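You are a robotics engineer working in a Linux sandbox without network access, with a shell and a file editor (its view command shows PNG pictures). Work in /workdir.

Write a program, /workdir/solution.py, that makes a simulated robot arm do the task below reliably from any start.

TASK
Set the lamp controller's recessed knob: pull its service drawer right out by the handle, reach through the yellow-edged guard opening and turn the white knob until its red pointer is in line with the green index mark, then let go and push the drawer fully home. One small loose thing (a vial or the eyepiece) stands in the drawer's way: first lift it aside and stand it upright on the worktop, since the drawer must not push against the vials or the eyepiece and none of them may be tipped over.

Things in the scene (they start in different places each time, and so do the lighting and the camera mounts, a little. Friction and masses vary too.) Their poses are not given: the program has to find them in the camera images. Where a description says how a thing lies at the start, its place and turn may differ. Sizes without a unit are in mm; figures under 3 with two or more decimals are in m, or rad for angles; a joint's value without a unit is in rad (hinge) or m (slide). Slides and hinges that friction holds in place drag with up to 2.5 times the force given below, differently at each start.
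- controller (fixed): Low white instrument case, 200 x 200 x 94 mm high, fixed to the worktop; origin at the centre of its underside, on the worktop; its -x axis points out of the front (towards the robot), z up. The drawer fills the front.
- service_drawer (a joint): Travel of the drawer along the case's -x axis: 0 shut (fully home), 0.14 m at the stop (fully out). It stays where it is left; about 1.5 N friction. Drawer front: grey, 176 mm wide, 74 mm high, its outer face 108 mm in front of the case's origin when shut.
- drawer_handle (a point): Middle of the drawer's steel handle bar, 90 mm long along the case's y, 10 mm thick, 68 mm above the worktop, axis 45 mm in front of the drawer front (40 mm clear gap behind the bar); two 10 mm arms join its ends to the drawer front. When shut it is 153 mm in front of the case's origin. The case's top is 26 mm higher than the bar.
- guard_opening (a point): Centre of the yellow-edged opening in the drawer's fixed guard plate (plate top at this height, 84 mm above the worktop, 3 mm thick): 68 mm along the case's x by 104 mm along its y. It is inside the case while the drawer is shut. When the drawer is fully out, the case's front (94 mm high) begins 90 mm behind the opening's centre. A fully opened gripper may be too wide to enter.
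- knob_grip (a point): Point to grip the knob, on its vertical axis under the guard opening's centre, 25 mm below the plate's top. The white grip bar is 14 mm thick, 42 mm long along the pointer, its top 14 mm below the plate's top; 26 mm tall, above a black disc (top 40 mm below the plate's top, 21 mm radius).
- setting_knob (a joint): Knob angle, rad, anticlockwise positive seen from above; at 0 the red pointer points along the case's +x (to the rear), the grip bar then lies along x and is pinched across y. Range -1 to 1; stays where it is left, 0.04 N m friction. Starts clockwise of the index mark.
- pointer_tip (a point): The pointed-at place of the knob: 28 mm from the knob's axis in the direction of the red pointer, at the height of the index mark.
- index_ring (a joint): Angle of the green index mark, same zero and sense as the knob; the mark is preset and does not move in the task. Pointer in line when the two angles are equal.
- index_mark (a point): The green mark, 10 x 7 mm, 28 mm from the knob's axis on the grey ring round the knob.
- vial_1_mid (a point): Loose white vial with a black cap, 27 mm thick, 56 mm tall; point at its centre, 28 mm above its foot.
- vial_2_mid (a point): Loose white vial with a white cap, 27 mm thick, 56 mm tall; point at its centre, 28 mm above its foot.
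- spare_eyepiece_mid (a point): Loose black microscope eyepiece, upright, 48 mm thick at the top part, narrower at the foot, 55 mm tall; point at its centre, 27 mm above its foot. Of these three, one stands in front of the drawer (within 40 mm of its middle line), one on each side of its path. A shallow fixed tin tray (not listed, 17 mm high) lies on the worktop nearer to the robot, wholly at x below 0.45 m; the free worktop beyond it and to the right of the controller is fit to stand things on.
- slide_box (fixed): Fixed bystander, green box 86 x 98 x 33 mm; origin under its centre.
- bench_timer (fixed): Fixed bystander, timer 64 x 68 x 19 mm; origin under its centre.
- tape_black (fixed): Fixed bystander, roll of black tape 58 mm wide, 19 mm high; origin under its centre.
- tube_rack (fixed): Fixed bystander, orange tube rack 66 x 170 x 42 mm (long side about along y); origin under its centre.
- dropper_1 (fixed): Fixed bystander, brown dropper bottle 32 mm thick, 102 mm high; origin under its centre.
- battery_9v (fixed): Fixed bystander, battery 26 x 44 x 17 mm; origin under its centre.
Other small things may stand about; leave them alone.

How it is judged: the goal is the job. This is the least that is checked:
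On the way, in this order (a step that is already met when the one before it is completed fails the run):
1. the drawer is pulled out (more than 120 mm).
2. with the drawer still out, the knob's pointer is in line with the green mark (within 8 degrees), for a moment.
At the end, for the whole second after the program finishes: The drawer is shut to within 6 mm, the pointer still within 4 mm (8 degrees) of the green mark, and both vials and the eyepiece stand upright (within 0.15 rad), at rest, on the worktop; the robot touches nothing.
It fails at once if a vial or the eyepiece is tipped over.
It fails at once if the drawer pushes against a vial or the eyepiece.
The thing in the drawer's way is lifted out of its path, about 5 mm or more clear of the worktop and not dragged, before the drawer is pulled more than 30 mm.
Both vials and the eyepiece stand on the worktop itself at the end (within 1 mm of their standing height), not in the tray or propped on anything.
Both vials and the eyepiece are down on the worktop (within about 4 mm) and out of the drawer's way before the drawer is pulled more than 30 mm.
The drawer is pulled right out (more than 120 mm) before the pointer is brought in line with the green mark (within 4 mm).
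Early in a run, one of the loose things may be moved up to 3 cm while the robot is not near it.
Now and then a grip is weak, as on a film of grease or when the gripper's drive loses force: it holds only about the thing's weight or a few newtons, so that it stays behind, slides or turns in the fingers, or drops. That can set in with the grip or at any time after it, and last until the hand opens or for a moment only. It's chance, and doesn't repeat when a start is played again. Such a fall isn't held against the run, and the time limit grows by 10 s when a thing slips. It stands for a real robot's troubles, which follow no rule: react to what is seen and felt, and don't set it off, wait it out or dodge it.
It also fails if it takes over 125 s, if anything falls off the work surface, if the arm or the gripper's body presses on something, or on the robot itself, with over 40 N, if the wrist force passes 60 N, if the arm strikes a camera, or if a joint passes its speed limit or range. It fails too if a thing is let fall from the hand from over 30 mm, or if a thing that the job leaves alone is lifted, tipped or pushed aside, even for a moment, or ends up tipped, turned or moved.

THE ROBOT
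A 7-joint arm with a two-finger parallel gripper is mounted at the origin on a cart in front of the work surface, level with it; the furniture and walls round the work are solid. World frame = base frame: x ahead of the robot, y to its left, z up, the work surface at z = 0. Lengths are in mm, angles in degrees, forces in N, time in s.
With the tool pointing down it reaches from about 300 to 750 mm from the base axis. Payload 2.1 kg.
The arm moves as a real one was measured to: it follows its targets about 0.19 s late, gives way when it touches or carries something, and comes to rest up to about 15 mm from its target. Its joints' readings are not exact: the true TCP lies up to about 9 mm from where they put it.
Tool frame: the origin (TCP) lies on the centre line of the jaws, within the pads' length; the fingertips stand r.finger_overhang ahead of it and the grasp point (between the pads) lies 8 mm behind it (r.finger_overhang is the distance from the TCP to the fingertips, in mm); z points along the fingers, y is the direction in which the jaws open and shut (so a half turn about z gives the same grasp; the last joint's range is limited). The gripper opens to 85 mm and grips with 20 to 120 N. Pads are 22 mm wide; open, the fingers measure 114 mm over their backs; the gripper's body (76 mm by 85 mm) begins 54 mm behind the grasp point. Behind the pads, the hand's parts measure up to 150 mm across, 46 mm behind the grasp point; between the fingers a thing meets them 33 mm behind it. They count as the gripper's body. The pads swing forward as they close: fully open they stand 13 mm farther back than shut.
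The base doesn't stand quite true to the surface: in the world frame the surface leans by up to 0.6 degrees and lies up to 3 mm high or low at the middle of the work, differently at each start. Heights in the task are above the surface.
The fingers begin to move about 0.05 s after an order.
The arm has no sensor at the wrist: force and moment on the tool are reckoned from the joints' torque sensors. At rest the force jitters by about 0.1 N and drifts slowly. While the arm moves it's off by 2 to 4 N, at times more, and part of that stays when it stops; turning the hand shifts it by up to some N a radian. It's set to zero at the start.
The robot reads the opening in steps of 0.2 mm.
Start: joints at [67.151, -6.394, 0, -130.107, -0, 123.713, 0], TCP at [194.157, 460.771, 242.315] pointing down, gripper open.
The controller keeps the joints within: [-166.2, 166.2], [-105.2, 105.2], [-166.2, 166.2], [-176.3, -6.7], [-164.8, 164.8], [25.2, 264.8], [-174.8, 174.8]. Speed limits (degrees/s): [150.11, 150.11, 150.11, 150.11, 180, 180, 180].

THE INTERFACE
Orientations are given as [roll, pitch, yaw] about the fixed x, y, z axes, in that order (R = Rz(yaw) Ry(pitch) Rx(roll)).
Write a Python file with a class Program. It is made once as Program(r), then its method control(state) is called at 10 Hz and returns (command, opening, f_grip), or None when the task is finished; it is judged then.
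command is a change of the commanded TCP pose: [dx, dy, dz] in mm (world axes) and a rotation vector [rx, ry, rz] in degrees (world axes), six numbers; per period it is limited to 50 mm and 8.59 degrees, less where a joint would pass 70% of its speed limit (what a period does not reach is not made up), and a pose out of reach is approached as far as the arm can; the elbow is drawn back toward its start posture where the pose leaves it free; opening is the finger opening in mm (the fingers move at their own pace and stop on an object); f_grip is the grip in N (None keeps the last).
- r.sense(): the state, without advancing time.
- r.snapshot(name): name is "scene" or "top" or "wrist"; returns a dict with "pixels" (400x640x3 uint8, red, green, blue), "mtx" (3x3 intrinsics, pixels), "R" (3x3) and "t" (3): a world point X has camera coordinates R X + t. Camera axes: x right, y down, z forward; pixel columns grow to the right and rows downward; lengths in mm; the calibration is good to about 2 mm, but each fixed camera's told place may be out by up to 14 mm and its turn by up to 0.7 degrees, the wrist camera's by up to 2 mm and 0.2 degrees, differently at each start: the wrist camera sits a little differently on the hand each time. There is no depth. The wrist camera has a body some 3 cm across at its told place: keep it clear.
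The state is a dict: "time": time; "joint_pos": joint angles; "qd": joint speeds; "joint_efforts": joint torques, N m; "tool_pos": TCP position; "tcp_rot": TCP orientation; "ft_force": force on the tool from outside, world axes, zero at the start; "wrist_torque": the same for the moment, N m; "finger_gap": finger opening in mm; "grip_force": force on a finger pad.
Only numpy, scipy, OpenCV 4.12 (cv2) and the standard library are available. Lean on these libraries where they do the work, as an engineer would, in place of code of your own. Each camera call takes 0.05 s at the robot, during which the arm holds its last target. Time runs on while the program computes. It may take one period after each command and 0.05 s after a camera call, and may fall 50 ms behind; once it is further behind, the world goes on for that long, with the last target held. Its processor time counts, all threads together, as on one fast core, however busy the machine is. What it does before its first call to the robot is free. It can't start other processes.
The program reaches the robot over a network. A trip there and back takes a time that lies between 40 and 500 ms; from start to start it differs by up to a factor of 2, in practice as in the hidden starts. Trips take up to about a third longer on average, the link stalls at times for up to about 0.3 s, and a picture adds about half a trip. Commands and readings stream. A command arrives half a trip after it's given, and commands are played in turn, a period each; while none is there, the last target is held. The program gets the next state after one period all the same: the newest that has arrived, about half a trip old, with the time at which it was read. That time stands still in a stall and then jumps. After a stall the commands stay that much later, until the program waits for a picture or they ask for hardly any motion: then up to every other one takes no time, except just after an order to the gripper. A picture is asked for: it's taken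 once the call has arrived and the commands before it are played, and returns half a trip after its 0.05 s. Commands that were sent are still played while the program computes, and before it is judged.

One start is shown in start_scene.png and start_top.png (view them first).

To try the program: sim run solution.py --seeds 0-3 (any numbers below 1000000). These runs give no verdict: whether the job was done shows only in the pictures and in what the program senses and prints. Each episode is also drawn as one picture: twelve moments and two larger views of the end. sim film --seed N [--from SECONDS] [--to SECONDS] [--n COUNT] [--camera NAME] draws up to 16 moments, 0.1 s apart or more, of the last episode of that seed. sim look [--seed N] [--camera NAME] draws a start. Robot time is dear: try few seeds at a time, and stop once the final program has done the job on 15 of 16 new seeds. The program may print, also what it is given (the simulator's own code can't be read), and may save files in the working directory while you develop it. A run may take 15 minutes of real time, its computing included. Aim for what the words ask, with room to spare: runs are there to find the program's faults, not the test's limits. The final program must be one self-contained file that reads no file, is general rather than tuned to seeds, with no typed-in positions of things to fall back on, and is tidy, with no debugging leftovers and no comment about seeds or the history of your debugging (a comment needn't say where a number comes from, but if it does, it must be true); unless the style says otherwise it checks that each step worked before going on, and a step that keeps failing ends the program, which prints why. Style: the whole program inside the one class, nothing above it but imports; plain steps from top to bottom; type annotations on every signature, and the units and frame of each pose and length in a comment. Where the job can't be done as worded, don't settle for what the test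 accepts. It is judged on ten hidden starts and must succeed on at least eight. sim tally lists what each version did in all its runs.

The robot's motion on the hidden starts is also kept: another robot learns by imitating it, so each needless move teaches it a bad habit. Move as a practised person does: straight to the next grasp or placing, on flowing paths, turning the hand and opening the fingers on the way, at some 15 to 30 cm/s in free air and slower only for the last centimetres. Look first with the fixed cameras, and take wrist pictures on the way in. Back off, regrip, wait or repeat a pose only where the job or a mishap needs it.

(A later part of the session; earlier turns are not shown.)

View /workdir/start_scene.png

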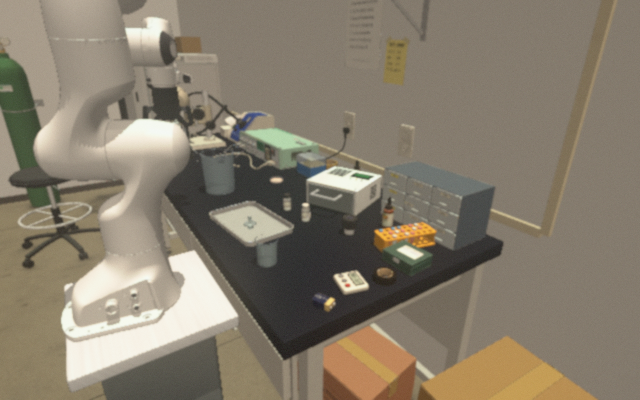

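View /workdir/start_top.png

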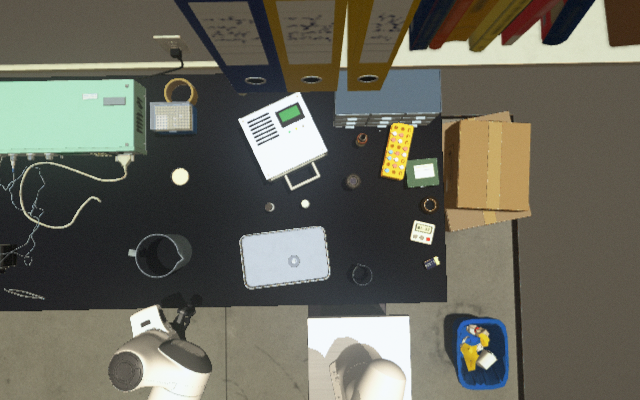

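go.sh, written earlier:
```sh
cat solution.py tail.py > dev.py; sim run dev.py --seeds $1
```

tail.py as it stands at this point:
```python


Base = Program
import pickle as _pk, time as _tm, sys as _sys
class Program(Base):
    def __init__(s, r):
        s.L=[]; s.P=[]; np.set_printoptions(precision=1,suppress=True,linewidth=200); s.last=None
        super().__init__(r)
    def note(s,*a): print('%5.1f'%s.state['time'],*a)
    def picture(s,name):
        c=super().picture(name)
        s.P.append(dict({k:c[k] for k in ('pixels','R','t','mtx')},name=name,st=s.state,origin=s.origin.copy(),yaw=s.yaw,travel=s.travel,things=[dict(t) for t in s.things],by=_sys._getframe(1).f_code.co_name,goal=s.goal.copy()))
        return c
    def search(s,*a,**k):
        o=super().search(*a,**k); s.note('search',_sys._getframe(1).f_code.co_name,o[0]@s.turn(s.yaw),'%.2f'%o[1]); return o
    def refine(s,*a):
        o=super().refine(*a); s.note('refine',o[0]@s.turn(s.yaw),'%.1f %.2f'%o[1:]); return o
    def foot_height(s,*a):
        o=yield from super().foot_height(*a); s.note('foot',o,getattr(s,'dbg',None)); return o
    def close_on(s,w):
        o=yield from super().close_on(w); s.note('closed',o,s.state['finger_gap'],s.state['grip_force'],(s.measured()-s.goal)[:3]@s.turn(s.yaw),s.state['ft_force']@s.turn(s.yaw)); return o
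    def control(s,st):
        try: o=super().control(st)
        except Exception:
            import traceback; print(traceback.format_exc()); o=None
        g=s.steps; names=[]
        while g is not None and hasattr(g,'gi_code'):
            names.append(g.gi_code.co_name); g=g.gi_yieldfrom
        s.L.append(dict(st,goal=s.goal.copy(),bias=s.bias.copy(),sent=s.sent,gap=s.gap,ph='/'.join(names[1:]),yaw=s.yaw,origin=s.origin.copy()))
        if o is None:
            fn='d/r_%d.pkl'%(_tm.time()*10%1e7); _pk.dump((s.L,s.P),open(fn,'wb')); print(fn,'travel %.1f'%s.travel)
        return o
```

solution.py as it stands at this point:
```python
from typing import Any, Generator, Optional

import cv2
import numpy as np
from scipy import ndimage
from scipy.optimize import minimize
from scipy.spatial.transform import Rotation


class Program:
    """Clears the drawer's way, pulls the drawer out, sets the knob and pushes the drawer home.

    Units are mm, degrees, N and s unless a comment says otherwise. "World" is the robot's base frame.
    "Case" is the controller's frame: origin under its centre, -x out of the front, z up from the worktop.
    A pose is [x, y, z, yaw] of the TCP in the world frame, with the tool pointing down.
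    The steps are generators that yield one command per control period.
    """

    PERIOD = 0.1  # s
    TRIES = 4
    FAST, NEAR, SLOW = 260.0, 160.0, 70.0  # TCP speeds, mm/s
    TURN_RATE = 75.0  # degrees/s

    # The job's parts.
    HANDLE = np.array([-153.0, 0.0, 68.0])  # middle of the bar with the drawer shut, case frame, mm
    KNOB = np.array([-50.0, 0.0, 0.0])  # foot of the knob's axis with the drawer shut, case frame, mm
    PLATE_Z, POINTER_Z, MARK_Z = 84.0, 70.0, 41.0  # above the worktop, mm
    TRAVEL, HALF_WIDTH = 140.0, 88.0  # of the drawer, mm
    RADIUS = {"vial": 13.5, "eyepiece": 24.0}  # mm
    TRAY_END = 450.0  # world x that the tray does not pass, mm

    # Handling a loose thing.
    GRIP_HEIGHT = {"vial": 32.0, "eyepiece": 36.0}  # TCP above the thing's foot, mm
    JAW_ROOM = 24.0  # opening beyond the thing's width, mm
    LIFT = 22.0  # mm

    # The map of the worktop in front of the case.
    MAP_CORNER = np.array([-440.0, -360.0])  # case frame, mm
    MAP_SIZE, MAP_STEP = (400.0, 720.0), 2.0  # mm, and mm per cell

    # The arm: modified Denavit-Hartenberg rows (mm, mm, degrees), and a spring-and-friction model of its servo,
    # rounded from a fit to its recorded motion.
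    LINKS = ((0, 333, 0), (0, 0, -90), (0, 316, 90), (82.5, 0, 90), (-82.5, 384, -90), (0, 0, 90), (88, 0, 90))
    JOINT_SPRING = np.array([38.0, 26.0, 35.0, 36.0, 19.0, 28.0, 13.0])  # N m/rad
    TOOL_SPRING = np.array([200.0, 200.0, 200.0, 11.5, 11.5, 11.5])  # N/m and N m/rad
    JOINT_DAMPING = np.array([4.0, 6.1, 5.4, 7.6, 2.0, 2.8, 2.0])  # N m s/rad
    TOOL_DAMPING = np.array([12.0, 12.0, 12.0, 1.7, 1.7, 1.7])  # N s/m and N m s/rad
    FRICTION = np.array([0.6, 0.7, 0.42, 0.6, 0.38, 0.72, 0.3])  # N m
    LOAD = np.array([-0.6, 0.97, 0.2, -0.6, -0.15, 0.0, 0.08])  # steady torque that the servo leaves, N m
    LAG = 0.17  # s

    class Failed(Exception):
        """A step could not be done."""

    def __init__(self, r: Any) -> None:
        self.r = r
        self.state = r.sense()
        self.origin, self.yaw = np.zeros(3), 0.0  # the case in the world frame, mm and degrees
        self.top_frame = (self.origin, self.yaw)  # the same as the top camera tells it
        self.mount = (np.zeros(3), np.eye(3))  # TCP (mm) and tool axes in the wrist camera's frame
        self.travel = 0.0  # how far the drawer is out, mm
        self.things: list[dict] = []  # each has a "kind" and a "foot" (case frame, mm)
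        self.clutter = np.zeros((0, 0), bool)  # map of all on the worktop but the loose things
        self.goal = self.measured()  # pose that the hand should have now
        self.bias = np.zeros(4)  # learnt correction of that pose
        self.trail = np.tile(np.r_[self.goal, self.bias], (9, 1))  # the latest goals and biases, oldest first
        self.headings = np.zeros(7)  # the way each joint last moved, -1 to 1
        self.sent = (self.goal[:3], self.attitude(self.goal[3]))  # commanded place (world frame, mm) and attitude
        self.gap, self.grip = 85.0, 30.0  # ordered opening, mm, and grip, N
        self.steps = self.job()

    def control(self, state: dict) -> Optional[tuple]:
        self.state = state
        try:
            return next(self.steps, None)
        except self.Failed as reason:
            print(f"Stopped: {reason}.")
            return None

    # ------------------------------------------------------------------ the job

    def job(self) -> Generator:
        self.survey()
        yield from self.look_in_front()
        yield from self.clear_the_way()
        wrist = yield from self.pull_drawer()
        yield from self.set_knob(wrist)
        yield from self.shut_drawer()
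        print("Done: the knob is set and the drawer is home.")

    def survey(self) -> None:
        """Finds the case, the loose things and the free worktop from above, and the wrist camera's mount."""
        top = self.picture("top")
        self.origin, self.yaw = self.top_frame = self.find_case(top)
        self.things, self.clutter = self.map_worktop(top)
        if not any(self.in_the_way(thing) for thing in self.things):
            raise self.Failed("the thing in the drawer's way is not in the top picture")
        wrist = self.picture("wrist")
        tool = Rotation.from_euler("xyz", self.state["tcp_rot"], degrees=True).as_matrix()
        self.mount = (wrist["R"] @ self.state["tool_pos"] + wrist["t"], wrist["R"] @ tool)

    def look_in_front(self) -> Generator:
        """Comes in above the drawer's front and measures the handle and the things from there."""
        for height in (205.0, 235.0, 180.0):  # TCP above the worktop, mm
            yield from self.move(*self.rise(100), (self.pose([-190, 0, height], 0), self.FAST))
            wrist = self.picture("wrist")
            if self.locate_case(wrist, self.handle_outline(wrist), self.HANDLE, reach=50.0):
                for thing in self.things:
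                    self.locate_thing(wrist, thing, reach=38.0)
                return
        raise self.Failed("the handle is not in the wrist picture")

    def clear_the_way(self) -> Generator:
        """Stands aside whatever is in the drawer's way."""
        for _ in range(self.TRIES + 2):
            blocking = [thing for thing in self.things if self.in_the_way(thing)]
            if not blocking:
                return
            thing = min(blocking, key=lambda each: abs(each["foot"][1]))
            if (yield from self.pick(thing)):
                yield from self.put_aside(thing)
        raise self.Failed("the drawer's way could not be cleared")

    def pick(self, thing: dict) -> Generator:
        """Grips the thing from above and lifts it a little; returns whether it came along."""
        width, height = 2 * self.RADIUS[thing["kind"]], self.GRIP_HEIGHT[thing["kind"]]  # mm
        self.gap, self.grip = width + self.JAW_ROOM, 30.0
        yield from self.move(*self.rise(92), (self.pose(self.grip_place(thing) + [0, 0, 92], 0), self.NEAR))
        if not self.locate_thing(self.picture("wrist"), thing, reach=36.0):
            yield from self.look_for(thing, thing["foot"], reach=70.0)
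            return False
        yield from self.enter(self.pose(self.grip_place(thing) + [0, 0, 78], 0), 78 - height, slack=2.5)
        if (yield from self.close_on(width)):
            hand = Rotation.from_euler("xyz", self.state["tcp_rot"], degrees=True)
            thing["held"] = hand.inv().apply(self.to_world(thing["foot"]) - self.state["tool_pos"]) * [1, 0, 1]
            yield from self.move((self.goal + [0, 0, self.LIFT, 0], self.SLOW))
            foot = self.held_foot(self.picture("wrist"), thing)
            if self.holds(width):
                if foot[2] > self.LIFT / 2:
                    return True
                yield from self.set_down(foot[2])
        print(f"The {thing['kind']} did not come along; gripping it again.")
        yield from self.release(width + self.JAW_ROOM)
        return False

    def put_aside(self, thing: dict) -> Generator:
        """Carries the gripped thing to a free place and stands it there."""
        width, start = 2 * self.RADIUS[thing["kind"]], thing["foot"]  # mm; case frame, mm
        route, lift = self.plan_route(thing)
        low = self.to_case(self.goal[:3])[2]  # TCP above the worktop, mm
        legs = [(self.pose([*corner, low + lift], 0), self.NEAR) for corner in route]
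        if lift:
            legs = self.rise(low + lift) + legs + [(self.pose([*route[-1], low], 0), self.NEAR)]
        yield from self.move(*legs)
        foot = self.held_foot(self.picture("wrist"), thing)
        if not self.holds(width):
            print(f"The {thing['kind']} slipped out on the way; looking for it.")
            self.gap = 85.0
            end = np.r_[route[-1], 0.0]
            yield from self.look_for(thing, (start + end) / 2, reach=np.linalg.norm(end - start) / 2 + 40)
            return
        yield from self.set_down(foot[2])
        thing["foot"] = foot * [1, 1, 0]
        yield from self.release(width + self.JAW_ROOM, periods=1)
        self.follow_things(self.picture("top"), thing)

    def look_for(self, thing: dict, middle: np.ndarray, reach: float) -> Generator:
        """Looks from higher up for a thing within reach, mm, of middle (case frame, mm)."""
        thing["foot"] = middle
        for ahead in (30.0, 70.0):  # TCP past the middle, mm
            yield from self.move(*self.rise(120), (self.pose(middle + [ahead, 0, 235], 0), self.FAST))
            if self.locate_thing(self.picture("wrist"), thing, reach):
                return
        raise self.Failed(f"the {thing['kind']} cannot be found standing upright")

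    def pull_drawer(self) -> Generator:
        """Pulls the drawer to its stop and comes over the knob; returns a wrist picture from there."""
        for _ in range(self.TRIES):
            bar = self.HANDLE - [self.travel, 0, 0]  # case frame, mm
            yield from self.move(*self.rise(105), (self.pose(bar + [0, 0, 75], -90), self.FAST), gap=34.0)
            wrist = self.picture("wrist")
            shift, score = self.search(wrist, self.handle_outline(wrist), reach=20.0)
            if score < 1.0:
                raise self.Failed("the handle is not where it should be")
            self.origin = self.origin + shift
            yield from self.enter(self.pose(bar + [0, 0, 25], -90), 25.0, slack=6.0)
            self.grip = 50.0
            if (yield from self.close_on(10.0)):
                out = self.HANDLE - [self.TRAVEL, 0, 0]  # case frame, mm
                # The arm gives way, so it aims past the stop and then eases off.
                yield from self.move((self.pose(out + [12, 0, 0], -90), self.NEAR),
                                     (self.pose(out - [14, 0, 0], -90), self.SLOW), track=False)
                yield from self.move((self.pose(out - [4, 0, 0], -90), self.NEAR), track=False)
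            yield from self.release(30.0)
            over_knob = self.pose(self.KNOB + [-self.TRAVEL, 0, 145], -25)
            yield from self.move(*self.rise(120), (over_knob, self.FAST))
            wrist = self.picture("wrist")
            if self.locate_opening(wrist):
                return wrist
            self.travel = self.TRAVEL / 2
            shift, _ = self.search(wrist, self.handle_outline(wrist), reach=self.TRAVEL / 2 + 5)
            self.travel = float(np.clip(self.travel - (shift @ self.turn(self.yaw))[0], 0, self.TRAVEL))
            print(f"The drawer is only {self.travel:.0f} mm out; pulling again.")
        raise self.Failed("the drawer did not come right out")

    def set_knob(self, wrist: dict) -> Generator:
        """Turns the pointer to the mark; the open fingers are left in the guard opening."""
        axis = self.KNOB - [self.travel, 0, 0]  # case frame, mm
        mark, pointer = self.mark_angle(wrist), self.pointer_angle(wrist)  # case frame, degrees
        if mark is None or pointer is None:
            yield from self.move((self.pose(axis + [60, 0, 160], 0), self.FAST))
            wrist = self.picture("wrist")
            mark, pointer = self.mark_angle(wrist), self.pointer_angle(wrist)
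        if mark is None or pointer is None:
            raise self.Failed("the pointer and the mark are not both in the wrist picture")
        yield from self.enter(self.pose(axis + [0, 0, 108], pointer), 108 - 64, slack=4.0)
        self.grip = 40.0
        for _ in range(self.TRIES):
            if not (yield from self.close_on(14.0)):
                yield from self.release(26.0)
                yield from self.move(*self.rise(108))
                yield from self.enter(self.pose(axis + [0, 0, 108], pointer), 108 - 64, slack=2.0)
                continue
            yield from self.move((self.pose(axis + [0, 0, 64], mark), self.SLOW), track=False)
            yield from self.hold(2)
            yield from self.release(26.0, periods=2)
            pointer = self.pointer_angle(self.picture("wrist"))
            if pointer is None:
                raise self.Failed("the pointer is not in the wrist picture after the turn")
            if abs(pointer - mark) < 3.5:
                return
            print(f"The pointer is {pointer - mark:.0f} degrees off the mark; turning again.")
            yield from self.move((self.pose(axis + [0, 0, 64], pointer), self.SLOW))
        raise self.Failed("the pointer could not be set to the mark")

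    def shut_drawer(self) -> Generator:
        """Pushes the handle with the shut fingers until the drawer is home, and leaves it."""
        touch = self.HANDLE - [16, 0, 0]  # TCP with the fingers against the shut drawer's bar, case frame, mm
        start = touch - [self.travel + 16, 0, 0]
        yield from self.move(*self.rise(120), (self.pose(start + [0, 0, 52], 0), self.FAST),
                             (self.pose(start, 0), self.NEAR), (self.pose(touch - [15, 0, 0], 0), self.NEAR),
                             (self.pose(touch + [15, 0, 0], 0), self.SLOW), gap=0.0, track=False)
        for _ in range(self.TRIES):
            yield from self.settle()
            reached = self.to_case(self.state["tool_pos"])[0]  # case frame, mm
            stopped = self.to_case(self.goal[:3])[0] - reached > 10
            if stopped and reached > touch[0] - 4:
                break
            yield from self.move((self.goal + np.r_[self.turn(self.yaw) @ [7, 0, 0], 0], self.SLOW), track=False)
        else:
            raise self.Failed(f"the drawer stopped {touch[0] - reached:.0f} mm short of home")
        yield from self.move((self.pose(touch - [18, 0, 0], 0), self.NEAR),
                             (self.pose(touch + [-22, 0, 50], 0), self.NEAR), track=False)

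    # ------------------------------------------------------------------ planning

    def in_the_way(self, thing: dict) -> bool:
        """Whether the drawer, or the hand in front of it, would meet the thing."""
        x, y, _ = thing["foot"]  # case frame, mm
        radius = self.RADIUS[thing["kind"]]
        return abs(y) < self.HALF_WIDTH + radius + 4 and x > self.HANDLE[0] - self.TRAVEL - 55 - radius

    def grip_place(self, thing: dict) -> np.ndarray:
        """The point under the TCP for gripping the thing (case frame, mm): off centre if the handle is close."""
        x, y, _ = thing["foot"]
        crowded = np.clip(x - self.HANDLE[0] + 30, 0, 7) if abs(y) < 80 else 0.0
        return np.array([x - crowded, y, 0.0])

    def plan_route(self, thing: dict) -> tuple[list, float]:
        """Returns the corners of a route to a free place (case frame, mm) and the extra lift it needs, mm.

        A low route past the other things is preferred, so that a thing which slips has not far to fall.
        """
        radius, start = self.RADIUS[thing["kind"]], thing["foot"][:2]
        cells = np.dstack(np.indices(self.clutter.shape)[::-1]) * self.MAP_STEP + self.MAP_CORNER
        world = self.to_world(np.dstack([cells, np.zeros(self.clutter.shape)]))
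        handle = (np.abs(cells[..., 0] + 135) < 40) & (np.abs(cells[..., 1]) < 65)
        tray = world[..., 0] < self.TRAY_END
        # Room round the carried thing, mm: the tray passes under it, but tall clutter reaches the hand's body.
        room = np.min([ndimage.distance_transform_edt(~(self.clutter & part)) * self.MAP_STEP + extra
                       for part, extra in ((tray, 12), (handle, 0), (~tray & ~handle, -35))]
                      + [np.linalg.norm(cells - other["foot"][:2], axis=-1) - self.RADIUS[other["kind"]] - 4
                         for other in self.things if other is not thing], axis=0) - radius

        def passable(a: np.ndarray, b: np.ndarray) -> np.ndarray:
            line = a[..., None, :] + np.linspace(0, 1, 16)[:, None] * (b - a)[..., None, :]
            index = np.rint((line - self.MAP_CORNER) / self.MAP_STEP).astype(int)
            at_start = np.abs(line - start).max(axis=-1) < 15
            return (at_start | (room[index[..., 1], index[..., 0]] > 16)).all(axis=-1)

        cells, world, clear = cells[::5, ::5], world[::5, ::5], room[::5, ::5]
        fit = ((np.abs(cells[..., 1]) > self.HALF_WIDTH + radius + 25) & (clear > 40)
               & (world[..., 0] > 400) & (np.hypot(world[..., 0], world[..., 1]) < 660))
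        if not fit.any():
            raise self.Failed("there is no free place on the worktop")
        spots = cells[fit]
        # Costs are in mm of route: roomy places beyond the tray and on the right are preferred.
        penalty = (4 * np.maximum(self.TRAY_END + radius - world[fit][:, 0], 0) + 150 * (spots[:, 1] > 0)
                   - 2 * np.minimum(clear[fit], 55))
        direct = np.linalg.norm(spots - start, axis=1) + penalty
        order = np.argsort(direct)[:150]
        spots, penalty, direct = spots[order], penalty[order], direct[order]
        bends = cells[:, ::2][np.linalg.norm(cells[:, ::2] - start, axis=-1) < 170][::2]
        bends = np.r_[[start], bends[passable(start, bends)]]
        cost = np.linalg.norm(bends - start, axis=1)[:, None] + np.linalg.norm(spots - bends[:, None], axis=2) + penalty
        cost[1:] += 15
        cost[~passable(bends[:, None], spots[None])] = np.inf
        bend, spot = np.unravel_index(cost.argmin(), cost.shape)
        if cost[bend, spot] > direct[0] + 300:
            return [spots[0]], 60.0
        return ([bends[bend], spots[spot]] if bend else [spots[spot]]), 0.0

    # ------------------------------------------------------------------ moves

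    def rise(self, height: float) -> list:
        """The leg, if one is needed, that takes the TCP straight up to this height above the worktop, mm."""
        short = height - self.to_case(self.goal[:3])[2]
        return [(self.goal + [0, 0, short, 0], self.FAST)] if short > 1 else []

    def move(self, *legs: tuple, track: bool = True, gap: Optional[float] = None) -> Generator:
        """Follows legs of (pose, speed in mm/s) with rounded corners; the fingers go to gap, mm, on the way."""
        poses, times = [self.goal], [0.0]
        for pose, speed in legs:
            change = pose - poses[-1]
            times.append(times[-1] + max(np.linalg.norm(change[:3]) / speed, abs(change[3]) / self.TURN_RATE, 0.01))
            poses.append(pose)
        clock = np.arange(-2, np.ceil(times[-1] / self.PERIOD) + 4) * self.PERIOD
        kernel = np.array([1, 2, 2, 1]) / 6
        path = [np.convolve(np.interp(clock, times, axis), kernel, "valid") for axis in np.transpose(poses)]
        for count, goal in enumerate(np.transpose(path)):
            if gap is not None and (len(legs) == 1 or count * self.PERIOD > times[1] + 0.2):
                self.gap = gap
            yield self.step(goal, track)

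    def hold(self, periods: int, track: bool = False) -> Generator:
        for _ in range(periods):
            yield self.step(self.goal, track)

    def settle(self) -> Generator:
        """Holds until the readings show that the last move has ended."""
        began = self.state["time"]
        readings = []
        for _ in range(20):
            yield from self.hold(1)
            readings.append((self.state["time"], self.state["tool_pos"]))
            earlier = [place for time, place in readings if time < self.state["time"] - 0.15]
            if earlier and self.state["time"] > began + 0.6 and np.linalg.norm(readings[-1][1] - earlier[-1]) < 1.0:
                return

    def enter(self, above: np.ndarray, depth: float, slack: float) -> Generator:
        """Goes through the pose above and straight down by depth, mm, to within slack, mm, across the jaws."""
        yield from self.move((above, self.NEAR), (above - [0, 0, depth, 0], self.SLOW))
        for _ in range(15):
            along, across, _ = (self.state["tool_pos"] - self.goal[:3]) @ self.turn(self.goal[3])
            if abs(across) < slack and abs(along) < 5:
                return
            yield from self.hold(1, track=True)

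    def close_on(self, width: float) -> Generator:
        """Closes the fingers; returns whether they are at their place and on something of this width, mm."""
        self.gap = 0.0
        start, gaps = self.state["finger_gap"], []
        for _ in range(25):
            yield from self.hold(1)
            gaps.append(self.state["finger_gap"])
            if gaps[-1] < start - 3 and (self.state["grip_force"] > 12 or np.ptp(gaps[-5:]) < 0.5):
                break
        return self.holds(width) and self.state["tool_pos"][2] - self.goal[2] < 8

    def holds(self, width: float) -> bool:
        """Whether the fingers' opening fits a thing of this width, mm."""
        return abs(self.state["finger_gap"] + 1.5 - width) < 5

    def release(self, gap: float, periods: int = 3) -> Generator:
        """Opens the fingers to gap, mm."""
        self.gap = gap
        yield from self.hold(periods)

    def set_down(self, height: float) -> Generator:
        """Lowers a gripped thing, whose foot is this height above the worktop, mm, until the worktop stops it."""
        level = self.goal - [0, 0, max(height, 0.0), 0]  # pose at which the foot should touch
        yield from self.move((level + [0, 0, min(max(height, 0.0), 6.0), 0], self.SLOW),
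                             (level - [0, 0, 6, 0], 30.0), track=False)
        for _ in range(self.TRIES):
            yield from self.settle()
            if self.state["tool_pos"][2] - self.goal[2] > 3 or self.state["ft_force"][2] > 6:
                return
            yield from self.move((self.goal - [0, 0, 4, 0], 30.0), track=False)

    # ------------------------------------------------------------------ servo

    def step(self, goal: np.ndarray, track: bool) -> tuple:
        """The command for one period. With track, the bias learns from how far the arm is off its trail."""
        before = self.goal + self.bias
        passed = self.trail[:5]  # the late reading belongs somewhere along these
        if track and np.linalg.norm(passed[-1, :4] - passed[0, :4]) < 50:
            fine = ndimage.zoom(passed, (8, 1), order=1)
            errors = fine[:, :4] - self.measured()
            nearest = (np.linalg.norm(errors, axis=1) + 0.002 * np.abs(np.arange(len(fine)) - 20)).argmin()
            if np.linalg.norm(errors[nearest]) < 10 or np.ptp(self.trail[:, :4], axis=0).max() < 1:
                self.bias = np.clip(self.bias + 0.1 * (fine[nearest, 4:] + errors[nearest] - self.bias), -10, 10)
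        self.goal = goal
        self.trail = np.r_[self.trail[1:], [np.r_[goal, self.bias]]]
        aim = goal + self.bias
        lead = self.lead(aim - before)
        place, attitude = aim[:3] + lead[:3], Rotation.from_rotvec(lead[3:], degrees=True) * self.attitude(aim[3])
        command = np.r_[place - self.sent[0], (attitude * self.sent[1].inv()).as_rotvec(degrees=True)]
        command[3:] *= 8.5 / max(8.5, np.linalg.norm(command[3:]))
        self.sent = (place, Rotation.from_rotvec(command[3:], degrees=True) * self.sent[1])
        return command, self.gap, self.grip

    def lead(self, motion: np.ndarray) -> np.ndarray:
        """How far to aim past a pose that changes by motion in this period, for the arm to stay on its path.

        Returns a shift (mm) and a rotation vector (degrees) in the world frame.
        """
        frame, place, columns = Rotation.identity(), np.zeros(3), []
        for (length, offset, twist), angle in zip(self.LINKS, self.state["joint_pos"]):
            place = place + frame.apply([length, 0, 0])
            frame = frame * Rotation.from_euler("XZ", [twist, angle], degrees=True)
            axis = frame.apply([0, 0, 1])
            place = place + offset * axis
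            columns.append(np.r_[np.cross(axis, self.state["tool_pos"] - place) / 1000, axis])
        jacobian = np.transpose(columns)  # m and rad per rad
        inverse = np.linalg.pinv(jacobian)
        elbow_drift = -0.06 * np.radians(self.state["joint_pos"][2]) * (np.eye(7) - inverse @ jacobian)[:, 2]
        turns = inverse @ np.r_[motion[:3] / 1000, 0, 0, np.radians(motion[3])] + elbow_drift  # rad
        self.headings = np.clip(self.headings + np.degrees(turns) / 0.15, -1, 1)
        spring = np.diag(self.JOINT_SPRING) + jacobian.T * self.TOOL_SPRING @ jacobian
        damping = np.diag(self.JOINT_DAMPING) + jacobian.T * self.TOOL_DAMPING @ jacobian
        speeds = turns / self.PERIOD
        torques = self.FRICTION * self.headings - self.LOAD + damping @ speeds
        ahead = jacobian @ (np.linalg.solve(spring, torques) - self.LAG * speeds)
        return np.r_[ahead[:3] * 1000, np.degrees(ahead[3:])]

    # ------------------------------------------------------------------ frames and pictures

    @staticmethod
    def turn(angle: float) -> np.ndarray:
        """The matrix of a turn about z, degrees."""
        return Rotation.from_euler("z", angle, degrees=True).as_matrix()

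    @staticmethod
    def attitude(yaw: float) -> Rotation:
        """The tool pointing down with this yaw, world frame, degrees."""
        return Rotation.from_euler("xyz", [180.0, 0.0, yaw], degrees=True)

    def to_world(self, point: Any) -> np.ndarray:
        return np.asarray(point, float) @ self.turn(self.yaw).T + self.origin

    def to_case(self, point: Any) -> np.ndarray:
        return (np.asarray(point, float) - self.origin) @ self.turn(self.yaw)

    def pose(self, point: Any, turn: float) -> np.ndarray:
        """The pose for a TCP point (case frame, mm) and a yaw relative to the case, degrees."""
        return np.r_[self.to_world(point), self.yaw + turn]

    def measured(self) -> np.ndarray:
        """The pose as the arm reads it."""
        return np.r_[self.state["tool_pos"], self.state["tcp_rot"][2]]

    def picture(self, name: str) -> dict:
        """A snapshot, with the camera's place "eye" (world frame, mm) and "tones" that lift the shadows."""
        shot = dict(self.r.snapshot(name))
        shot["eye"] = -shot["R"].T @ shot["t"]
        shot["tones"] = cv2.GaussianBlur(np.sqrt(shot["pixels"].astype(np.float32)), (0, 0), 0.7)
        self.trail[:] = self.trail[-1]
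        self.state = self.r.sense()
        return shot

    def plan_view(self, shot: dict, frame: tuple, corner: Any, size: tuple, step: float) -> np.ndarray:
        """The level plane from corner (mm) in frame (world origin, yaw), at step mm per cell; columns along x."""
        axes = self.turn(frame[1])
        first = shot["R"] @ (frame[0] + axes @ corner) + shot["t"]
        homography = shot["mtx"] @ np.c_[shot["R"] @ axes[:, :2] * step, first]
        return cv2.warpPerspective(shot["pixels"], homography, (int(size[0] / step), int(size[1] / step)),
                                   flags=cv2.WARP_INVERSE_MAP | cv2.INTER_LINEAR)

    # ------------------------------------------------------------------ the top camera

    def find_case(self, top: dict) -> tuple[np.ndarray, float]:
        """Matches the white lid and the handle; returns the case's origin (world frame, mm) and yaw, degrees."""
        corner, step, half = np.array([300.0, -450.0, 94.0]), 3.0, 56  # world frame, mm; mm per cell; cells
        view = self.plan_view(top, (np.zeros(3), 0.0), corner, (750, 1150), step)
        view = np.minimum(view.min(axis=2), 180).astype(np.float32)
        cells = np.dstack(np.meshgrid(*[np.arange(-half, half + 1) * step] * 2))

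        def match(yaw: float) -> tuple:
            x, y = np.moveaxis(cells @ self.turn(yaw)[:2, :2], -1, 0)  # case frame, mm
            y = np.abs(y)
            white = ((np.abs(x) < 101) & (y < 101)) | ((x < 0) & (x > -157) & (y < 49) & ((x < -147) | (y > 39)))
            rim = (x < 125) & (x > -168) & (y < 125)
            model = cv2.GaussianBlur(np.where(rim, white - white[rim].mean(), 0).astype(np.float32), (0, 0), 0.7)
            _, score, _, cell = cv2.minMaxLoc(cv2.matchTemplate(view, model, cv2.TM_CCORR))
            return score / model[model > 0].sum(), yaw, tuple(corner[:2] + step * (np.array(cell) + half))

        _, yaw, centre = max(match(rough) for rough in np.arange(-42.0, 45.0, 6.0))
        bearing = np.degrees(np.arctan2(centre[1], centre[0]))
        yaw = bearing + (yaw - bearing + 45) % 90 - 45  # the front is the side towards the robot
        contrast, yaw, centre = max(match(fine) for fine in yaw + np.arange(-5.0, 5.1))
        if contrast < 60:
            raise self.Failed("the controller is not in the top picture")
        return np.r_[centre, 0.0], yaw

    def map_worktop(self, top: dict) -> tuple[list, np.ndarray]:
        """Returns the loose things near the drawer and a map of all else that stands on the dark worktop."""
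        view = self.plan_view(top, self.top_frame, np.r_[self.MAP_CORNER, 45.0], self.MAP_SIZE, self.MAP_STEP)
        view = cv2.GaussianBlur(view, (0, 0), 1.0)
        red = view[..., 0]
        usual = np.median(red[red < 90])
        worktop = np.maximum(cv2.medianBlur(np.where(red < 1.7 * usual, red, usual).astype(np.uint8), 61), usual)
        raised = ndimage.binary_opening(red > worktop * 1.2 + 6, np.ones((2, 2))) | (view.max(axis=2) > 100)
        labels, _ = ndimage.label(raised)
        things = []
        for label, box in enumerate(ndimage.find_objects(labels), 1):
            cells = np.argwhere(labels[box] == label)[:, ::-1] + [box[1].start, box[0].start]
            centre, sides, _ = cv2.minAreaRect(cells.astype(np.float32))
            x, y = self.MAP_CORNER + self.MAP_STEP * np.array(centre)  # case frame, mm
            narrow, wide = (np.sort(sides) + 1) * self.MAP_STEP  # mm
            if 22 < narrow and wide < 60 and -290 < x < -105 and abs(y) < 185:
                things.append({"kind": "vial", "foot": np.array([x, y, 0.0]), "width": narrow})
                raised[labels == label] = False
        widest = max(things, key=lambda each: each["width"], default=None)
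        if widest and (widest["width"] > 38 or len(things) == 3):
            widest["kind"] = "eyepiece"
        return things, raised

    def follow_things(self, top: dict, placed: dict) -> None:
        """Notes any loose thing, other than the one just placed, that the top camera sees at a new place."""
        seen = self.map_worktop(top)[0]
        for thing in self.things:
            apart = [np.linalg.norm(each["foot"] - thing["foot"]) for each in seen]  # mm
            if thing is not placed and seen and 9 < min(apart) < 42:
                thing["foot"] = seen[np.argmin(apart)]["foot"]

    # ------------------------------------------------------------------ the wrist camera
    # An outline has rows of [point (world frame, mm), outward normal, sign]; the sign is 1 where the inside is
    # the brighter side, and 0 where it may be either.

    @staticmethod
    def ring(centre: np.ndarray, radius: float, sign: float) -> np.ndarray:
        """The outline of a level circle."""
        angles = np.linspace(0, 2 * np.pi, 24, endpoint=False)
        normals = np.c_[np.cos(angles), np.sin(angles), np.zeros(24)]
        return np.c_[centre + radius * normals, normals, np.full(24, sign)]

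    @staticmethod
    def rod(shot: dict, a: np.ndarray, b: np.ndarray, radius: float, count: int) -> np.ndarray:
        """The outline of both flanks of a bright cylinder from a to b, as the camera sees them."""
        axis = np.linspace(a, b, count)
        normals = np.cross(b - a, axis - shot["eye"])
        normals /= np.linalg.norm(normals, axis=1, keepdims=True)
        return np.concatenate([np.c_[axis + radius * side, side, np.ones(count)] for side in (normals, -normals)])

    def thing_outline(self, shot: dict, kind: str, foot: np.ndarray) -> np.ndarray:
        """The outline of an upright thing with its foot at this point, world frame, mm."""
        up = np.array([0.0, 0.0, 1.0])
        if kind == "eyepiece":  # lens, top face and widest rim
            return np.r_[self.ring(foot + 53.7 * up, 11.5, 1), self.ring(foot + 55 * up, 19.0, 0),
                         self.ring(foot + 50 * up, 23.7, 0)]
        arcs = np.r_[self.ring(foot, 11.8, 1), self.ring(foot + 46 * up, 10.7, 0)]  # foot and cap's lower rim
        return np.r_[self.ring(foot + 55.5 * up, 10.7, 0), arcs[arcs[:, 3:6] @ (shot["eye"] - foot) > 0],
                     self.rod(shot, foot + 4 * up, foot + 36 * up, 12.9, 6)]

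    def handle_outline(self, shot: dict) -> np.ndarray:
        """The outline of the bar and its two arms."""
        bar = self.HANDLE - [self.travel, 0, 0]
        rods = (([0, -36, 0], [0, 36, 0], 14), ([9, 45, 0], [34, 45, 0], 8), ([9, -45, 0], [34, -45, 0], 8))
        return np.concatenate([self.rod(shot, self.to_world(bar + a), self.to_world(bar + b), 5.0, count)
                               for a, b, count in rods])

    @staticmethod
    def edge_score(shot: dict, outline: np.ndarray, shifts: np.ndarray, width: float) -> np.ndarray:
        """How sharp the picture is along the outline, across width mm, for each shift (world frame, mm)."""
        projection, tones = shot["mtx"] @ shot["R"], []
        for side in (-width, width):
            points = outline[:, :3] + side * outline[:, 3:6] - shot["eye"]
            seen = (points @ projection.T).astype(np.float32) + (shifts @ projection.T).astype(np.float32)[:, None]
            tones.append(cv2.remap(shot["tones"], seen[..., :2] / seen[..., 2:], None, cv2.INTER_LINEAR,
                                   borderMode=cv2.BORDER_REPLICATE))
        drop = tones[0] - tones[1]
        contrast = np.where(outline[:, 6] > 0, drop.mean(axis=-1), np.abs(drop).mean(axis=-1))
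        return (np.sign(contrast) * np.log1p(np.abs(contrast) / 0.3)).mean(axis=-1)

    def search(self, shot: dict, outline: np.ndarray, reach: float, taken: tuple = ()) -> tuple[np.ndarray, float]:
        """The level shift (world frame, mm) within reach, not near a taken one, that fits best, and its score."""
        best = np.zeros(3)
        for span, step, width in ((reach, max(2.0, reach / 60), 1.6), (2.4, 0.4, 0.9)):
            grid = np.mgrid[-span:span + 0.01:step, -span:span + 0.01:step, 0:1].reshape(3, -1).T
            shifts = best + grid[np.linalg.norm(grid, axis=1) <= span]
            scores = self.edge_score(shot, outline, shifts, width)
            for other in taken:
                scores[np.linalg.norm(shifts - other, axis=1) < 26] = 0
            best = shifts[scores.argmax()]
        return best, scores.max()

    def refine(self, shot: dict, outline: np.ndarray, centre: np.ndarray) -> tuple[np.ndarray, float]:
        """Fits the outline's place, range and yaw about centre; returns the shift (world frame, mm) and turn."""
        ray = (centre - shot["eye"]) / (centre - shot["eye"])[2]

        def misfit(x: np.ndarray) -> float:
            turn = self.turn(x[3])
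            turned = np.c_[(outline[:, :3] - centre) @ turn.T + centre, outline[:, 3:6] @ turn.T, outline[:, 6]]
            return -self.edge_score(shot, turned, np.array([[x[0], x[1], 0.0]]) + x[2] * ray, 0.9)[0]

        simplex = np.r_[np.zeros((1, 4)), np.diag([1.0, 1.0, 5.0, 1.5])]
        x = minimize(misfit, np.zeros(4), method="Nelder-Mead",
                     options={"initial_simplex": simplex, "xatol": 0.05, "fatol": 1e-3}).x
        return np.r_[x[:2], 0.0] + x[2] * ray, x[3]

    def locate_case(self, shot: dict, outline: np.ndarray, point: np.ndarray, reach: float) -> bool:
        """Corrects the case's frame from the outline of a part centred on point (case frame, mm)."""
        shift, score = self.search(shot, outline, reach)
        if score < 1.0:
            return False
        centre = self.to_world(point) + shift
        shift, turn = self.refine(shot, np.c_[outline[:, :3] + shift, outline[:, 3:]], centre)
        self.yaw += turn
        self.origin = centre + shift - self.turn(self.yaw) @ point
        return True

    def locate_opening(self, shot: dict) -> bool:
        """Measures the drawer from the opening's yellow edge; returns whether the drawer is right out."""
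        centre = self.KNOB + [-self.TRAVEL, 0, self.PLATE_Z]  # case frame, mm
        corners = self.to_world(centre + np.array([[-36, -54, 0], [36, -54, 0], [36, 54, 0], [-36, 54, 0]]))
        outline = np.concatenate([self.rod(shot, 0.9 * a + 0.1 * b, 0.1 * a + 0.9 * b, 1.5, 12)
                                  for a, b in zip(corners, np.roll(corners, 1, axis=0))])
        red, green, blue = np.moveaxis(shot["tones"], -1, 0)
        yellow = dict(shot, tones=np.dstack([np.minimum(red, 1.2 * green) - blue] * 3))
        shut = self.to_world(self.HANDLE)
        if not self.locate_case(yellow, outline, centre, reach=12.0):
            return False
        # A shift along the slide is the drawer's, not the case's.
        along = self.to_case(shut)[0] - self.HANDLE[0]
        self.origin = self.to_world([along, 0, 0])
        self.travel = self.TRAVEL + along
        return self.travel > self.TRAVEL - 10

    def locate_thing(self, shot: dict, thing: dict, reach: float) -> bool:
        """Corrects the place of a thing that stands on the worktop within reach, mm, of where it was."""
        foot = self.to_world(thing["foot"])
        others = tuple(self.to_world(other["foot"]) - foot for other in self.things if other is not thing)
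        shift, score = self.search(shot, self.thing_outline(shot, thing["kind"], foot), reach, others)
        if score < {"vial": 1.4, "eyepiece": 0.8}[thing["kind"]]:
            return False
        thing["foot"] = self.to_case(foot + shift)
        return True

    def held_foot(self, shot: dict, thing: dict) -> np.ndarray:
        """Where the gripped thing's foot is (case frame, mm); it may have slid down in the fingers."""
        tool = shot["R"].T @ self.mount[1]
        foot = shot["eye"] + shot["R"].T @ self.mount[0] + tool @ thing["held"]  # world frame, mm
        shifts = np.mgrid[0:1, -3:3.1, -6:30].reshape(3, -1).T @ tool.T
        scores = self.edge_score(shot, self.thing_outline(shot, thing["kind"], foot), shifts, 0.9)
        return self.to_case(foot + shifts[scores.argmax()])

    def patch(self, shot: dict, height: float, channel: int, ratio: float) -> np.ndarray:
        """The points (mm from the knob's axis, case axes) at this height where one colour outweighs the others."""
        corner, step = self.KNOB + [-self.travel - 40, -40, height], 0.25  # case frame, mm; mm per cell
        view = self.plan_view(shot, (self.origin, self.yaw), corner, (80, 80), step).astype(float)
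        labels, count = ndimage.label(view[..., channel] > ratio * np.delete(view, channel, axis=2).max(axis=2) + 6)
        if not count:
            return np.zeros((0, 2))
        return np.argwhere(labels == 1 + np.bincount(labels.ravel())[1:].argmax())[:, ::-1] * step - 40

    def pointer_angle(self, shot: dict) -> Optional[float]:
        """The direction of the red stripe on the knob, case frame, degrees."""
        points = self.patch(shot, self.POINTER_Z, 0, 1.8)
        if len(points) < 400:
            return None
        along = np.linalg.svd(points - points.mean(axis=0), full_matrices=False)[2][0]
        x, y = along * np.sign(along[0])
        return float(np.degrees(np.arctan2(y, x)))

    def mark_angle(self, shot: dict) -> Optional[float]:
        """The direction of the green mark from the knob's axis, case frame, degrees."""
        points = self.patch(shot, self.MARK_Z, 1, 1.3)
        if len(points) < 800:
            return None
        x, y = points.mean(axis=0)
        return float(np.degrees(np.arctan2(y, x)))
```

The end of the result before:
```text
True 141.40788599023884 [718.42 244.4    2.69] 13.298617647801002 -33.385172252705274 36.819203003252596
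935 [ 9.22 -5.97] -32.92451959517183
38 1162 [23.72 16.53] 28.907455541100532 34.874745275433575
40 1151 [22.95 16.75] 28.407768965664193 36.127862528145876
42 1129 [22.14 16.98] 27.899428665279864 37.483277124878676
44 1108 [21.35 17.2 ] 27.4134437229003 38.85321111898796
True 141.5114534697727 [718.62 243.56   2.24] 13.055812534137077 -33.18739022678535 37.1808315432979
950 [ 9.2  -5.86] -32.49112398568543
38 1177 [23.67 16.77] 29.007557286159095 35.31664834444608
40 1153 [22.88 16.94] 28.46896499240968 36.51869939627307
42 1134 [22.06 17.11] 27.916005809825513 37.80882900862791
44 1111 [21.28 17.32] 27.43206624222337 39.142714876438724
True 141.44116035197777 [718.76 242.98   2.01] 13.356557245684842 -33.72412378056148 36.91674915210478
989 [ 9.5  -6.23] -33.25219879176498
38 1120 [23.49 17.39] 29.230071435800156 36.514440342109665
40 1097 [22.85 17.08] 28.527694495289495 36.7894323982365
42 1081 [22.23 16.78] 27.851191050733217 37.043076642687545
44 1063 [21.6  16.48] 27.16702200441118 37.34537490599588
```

```bash
cd /workdir; sed -i 's/84.0, 70.0, 41.0/84.0, 70.0, 41.5/' solution.py; python3 - <<'E'
s=open('tail.py').read()
a=s.index("    def refine"); b=s.index("    def close_on")
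s=s[:a]+'''    def refine(s,*a):
        o=super().refine(*a); s.note('refine',o[0]@s.turn(s.yaw),'%.1f'%o[1]); return o
    def held_foot(s,*a):
        o=super().held_foot(*a); s.note('foot',o); return o
    def pointer_angle(s,*a):
        o=super().pointer_angle(*a); s.note('pointer',o and round(o,1),'mark',s.mark_angle(*a),'travel %.1f'%s.travel); return o
    def settle(s):
        yield from super().settle(); s.note('settled',s.to_case(s.state['tool_pos']),(s.measured()-s.goal)[:3]@s.turn(s.yaw),s.state['ft_force']@s.turn(s.yaw))
    def look_in_front(s):
        yield from super().look_in_front(); s.first=(s.goal.copy(),s.origin.copy(),s.yaw); s.note('yaw %.0f'%s.yaw,[(t['kind'],t['foot'][:2]) for t in s.things])
    def follow_things(s,*a):
        super().follow_things(*a); s.note('after',[(t['foot'][:2]) for t in s.things])
    def job(s):
        yield from super().job()
        s.note('END'); g,s.origin,s.yaw=s.first; s.travel=0; s.gap=85
        yield from s.move((g,s.FAST)); w=s.picture('wrist'); s.search(w,s.handle_outline(w),20)
'''+s[b:]
open('tail.py','w').write(s)
E
bash go.sh 6-9
```

```text
seed 6: ran (31.29 s)
  peaks (forces smoothed over 0.04 s; joint_speed as a share of its limit): {'wrist_N': 11.25, 'joint_speed': 0.4}
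  printed:
      3.2 search locate_case [13.8 -3.5  0. ] 2.51
      3.2 refine [-3.3  0.7  6.4] -0.5
      3.2 search locate_thing [-1.7 -1.9  0. ] 2.46
      3.2 search locate_thing [-4.4 -2.   0. ] 1.39
      3.2 search locate_thing [-3.7 -0.6  0. ] 2.22
      3.2 yaw 23 [('vial', array([-239.7, -129.9])), ('eyepiece', array([-205.4,   11. ])), ('vial', array([-155.7,  131.4]))]
      4.6 search locate_thing [-1.   1.7  0. ] 1.58
      6.1 closed True 45.95399999999999 29.07965341117233 [-1.2  0.2  0.4] [-2.7 -2.  14.2]
      7.3 foot [-202.7   14.6   17.3]
      9.5 foot [-184.2  227.1   17.2]
     11.1 settled [-182.2  242.7   37.4] [-2.2  2.7  2.6] [-1.8 -0.9  3.1]
     12.2 settled [-181.5  242.5   37.3] [-1.5  2.5  6.5] [-2.1 -0.9  5.2]
     12.7 after [array([-239.7, -129.9]), array([-184.2,  227.1]), array([-155.7,  131.4])]
     15.1 search pull_drawer [-0.7 -0.6  0. ] 2.52
     16.6 closed True 8.073 54.06811594963074 [-1.2  0.5 -4.4] [-4.4 -4.1  2.7]
     20.8 search locate_case [-0.5  1.9  0. ] 2.41
     20.8 refine [-0.1  0.2  0.6] 0.0
     20.8 pointer -37.7 mark 17.186778239390875 travel 140.6
     22.5 closed True 12.834 44.58096206188202 [ 0.1  0.5 -1. ] [-1.3 -1.9  2.2]
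     24.4 pointer 16.6 mark None travel 140.6
     27.8 settled [-169.7   -1.8   64.8] [-15.7  -1.8  -3.2] [-7.1 -2.2  1. ]
    Done: the knob is set and the drawer is home.
     28.7 END
     29.9 search job [-1.1  0.5  0. ] 2.72
    d/r_2199964.pkl travel 0.0
seed 7: ran (31.23 s)
  peaks (forces smoothed over 0.04 s; joint_speed as a share of its limit): {'wrist_N': 13.2, 'joint_speed': 0.54}
  printed:
      3.1 search locate_case [ 9.5 -6.3  0. ] 2.20
      3.1 refine [-3.7  1.   6.8] -0.8
      3.1 search locate_thing [ 1.  -1.1  0. ] 2.30
      3.1 search locate_thing [-3.  -3.8  0. ] 1.23
      3.1 search locate_thing [-4.4 -1.   0. ] 2.32
      3.1 yaw 14 [('vial', array([-216. , -142.1])), ('eyepiece', array([-225.6,   29.4])), ('vial', array([-149.4,  140. ]))]
      4.7 search locate_thing [-1.9  2.1  0. ] 1.26
      6.2 closed True 45.54 30.71258974257944 [-0.4 -0.7  1.6] [ 0.1 -1.1  1.1]
      7.4 foot [-225.6   32.8   16.3]
      9.6 foot [-285.  -184.9   19.5]
     11.2 settled [-290.3 -199.9   35.3] [-0.3  0.1  2.9] [-1.5 -1.7  3.5]
     12.4 settled [-289.8 -199.8   35.2] [0.2 0.2 6.7] [-3.3 -2.1 10.4]
     13.1 after [array([-216. , -142.1]), array([-285. , -184.9]), array([-149.4,  140. ])]
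     15.3 search pull_drawer [-2.4  0.2  0. ] 2.24
     16.9 closed True 7.866 53.38805794715881 [-0.8  0.7 -1.1] [-3.  -1.3  3.3]
     21.0 search locate_case [0.2 0.8 0. ] 2.32
     21.0 refine [ 0.3 -0.  -0.7] 0.3
     21.0 pointer -24.0 mark 12.938033911566757 travel 139.5
     22.7 closed True 12.626999999999999 44.73524987697601 [0.4 1.3 1.8] [-3.1  0.8  3.6]
     24.4 pointer 11.7 mark None travel 139.5
     27.8 settled [-168.3   -2.3   68.6] [-14.3  -2.3   0.6] [-7.3 -3.1  1.2]
    Done: the knob is set and the drawer is home.
     28.7 END
     29.8 search job [-1.2  0.3  0. ] 2.26
    d/r_2199980.pkl travel 0.0
seed 8: ran (29.82 s)
  peaks (forces smoothed over 0.04 s; joint_speed as a share of its limit): {'wrist_N': 10.83, 'joint_speed': 0.52}
  printed:
      3.2 search locate_case [11.5 -4.1  0. ] 2.59
      3.2 refine [-1.5  0.2  3.3] 0.5
      3.2 search locate_thing [-1.4 -1.5  0. ] 2.28
      3.2 search locate_thing [-3.8 -2.4  0. ] 1.39
      3.2 search locate_thing [-1.3 -0.6  0. ] 2.14
      3.2 yaw 32 [('vial', array([-223.4, -149.5])), ('eyepiece', array([-208.8,   -8.4])), ('vial', array([-180.8,  139.9]))]
      4.6 search locate_thing [-2.2  1.8  0. ] 1.51
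      6.1 closed True 45.95399999999999 29.384364992729388 [-1.7  0.7  0.5] [-3.3  0.3 16.2]
      7.1 foot [-207.2   -6.1   16.2]
      9.2 foot [-302.1 -172.4   18.9]
     10.7 settled [-310.  -180.1   36.9] [ 0.  -0.1  3.7] [-0.4  2.1  3.1]
     11.3 after [array([-223.4, -149.5]), array([-302.1, -172.4]), array([-180.8,  139.9])]
     13.5 search pull_drawer [-2.2  1.8  0. ] 2.45
     15.1 closed True 7.866 53.78529489040375 [-0.8 -0.4 -1.2] [3.  5.1 3.7]
     19.1 search locate_case [0.8 0.5 0. ] 2.38
     19.1 refine [-0.1  0.1  0.1] 0.2
     19.1 pointer -37.1 mark 22.454248374480635 travel 139.3
     20.8 closed True 12.626999999999999 45.303393602371216 [0.1 1.4 0.6] [0.5 3.2 3.4]
     22.8 pointer 21.1 mark None travel 139.3
     26.3 settled [-168.4   -2.7   65.8] [-14.4  -2.7  -2.2] [-6.3  1.7 -0.1]
    Done: the knob is set and the drawer is home.
     27.2 END
     28.4 search job [-0.6  1.3  0. ] 2.72
    d/r_2200017.pkl travel 0.0
seed 9: ran (30.81 s, 0.06 s of it while the program computed)
  peaks (forces smoothed over 0.04 s; joint_speed as a share of its limit): {'wrist_N': 11.08, 'joint_speed': 0.53}
  printed:
      3.5 search locate_case [-11.1  -5.8   0. ] 2.45
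      3.5 refine [-0.8 -0.2  1.5] 1.3
      3.5 search locate_thing [-5.3  1.   0. ] 1.54
      3.5 search locate_thing [-2.2  1.1  0. ] 2.08
      3.5 search locate_thing [-0.2 -0.3  0. ] 2.31
      3.5 yaw 37 [('eyepiece', array([-240.3, -134. ])), ('vial', array([-214.2,   34.1])), ('vial', array([-183.2,  139.7]))]
      5.0 search locate_thing [-0.1  3.1  0. ] 2.09
      6.7 closed True 25.253999999999998 29.566825615474954 [-1.7  0.5  1. ] [-1.  -0.6 -1.5]
      7.8 foot [-210.9   39.1   19.1]
     10.0 foot [-348.4 -117.1   22.5]
     11.7 settled [-360.  -129.3   33.6] [-0.   0.7  8.1] [-3.3 -0.1  4.4]
     12.1 after [array([-240.3, -134. ]), array([-348.4, -117.1]), array([-183.2,  139.7])]
     14.6 search pull_drawer [0.7 1.5 0. ] 2.17
     16.2 closed True 7.866 54.0629768371582 [-2.3 -3.4 -2. ] [-4.8  1.8  3.2]
     20.3 search locate_case [-0.3  2.2  0. ] 2.12
     20.3 refine [-0.3 -0.2  0.9] 0.0
     20.3 pointer -18.9 mark 40.9001976602366 travel 140.6
     21.9 closed True 12.834 44.10713016986847 [-0.5  0.9 -0.3] [-4.1 -1.4  0.9]
     23.9 pointer 39.9 mark None travel 140.6
     27.3 settled [-169.6   -4.4   65.3] [-15.6  -4.4  -2.7] [-9.5 -1.9 -0. ]
    Done: the knob is set and the drawer is home.
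     28.2 END
     29.4 search job [0.1 1.4 0. ] 2.55
    d/r_2200082.pkl travel 0.0
seed 6 drawn, picture: /workdir/pics/film_11_6.png
seed 7 drawn, picture: /workdir/pics/film_11_7.png
seed 8 drawn, picture: /workdir/pics/film_11_8.png
seed 9 drawn, picture: /workdir/pics/film_11_9.png
4 run
```

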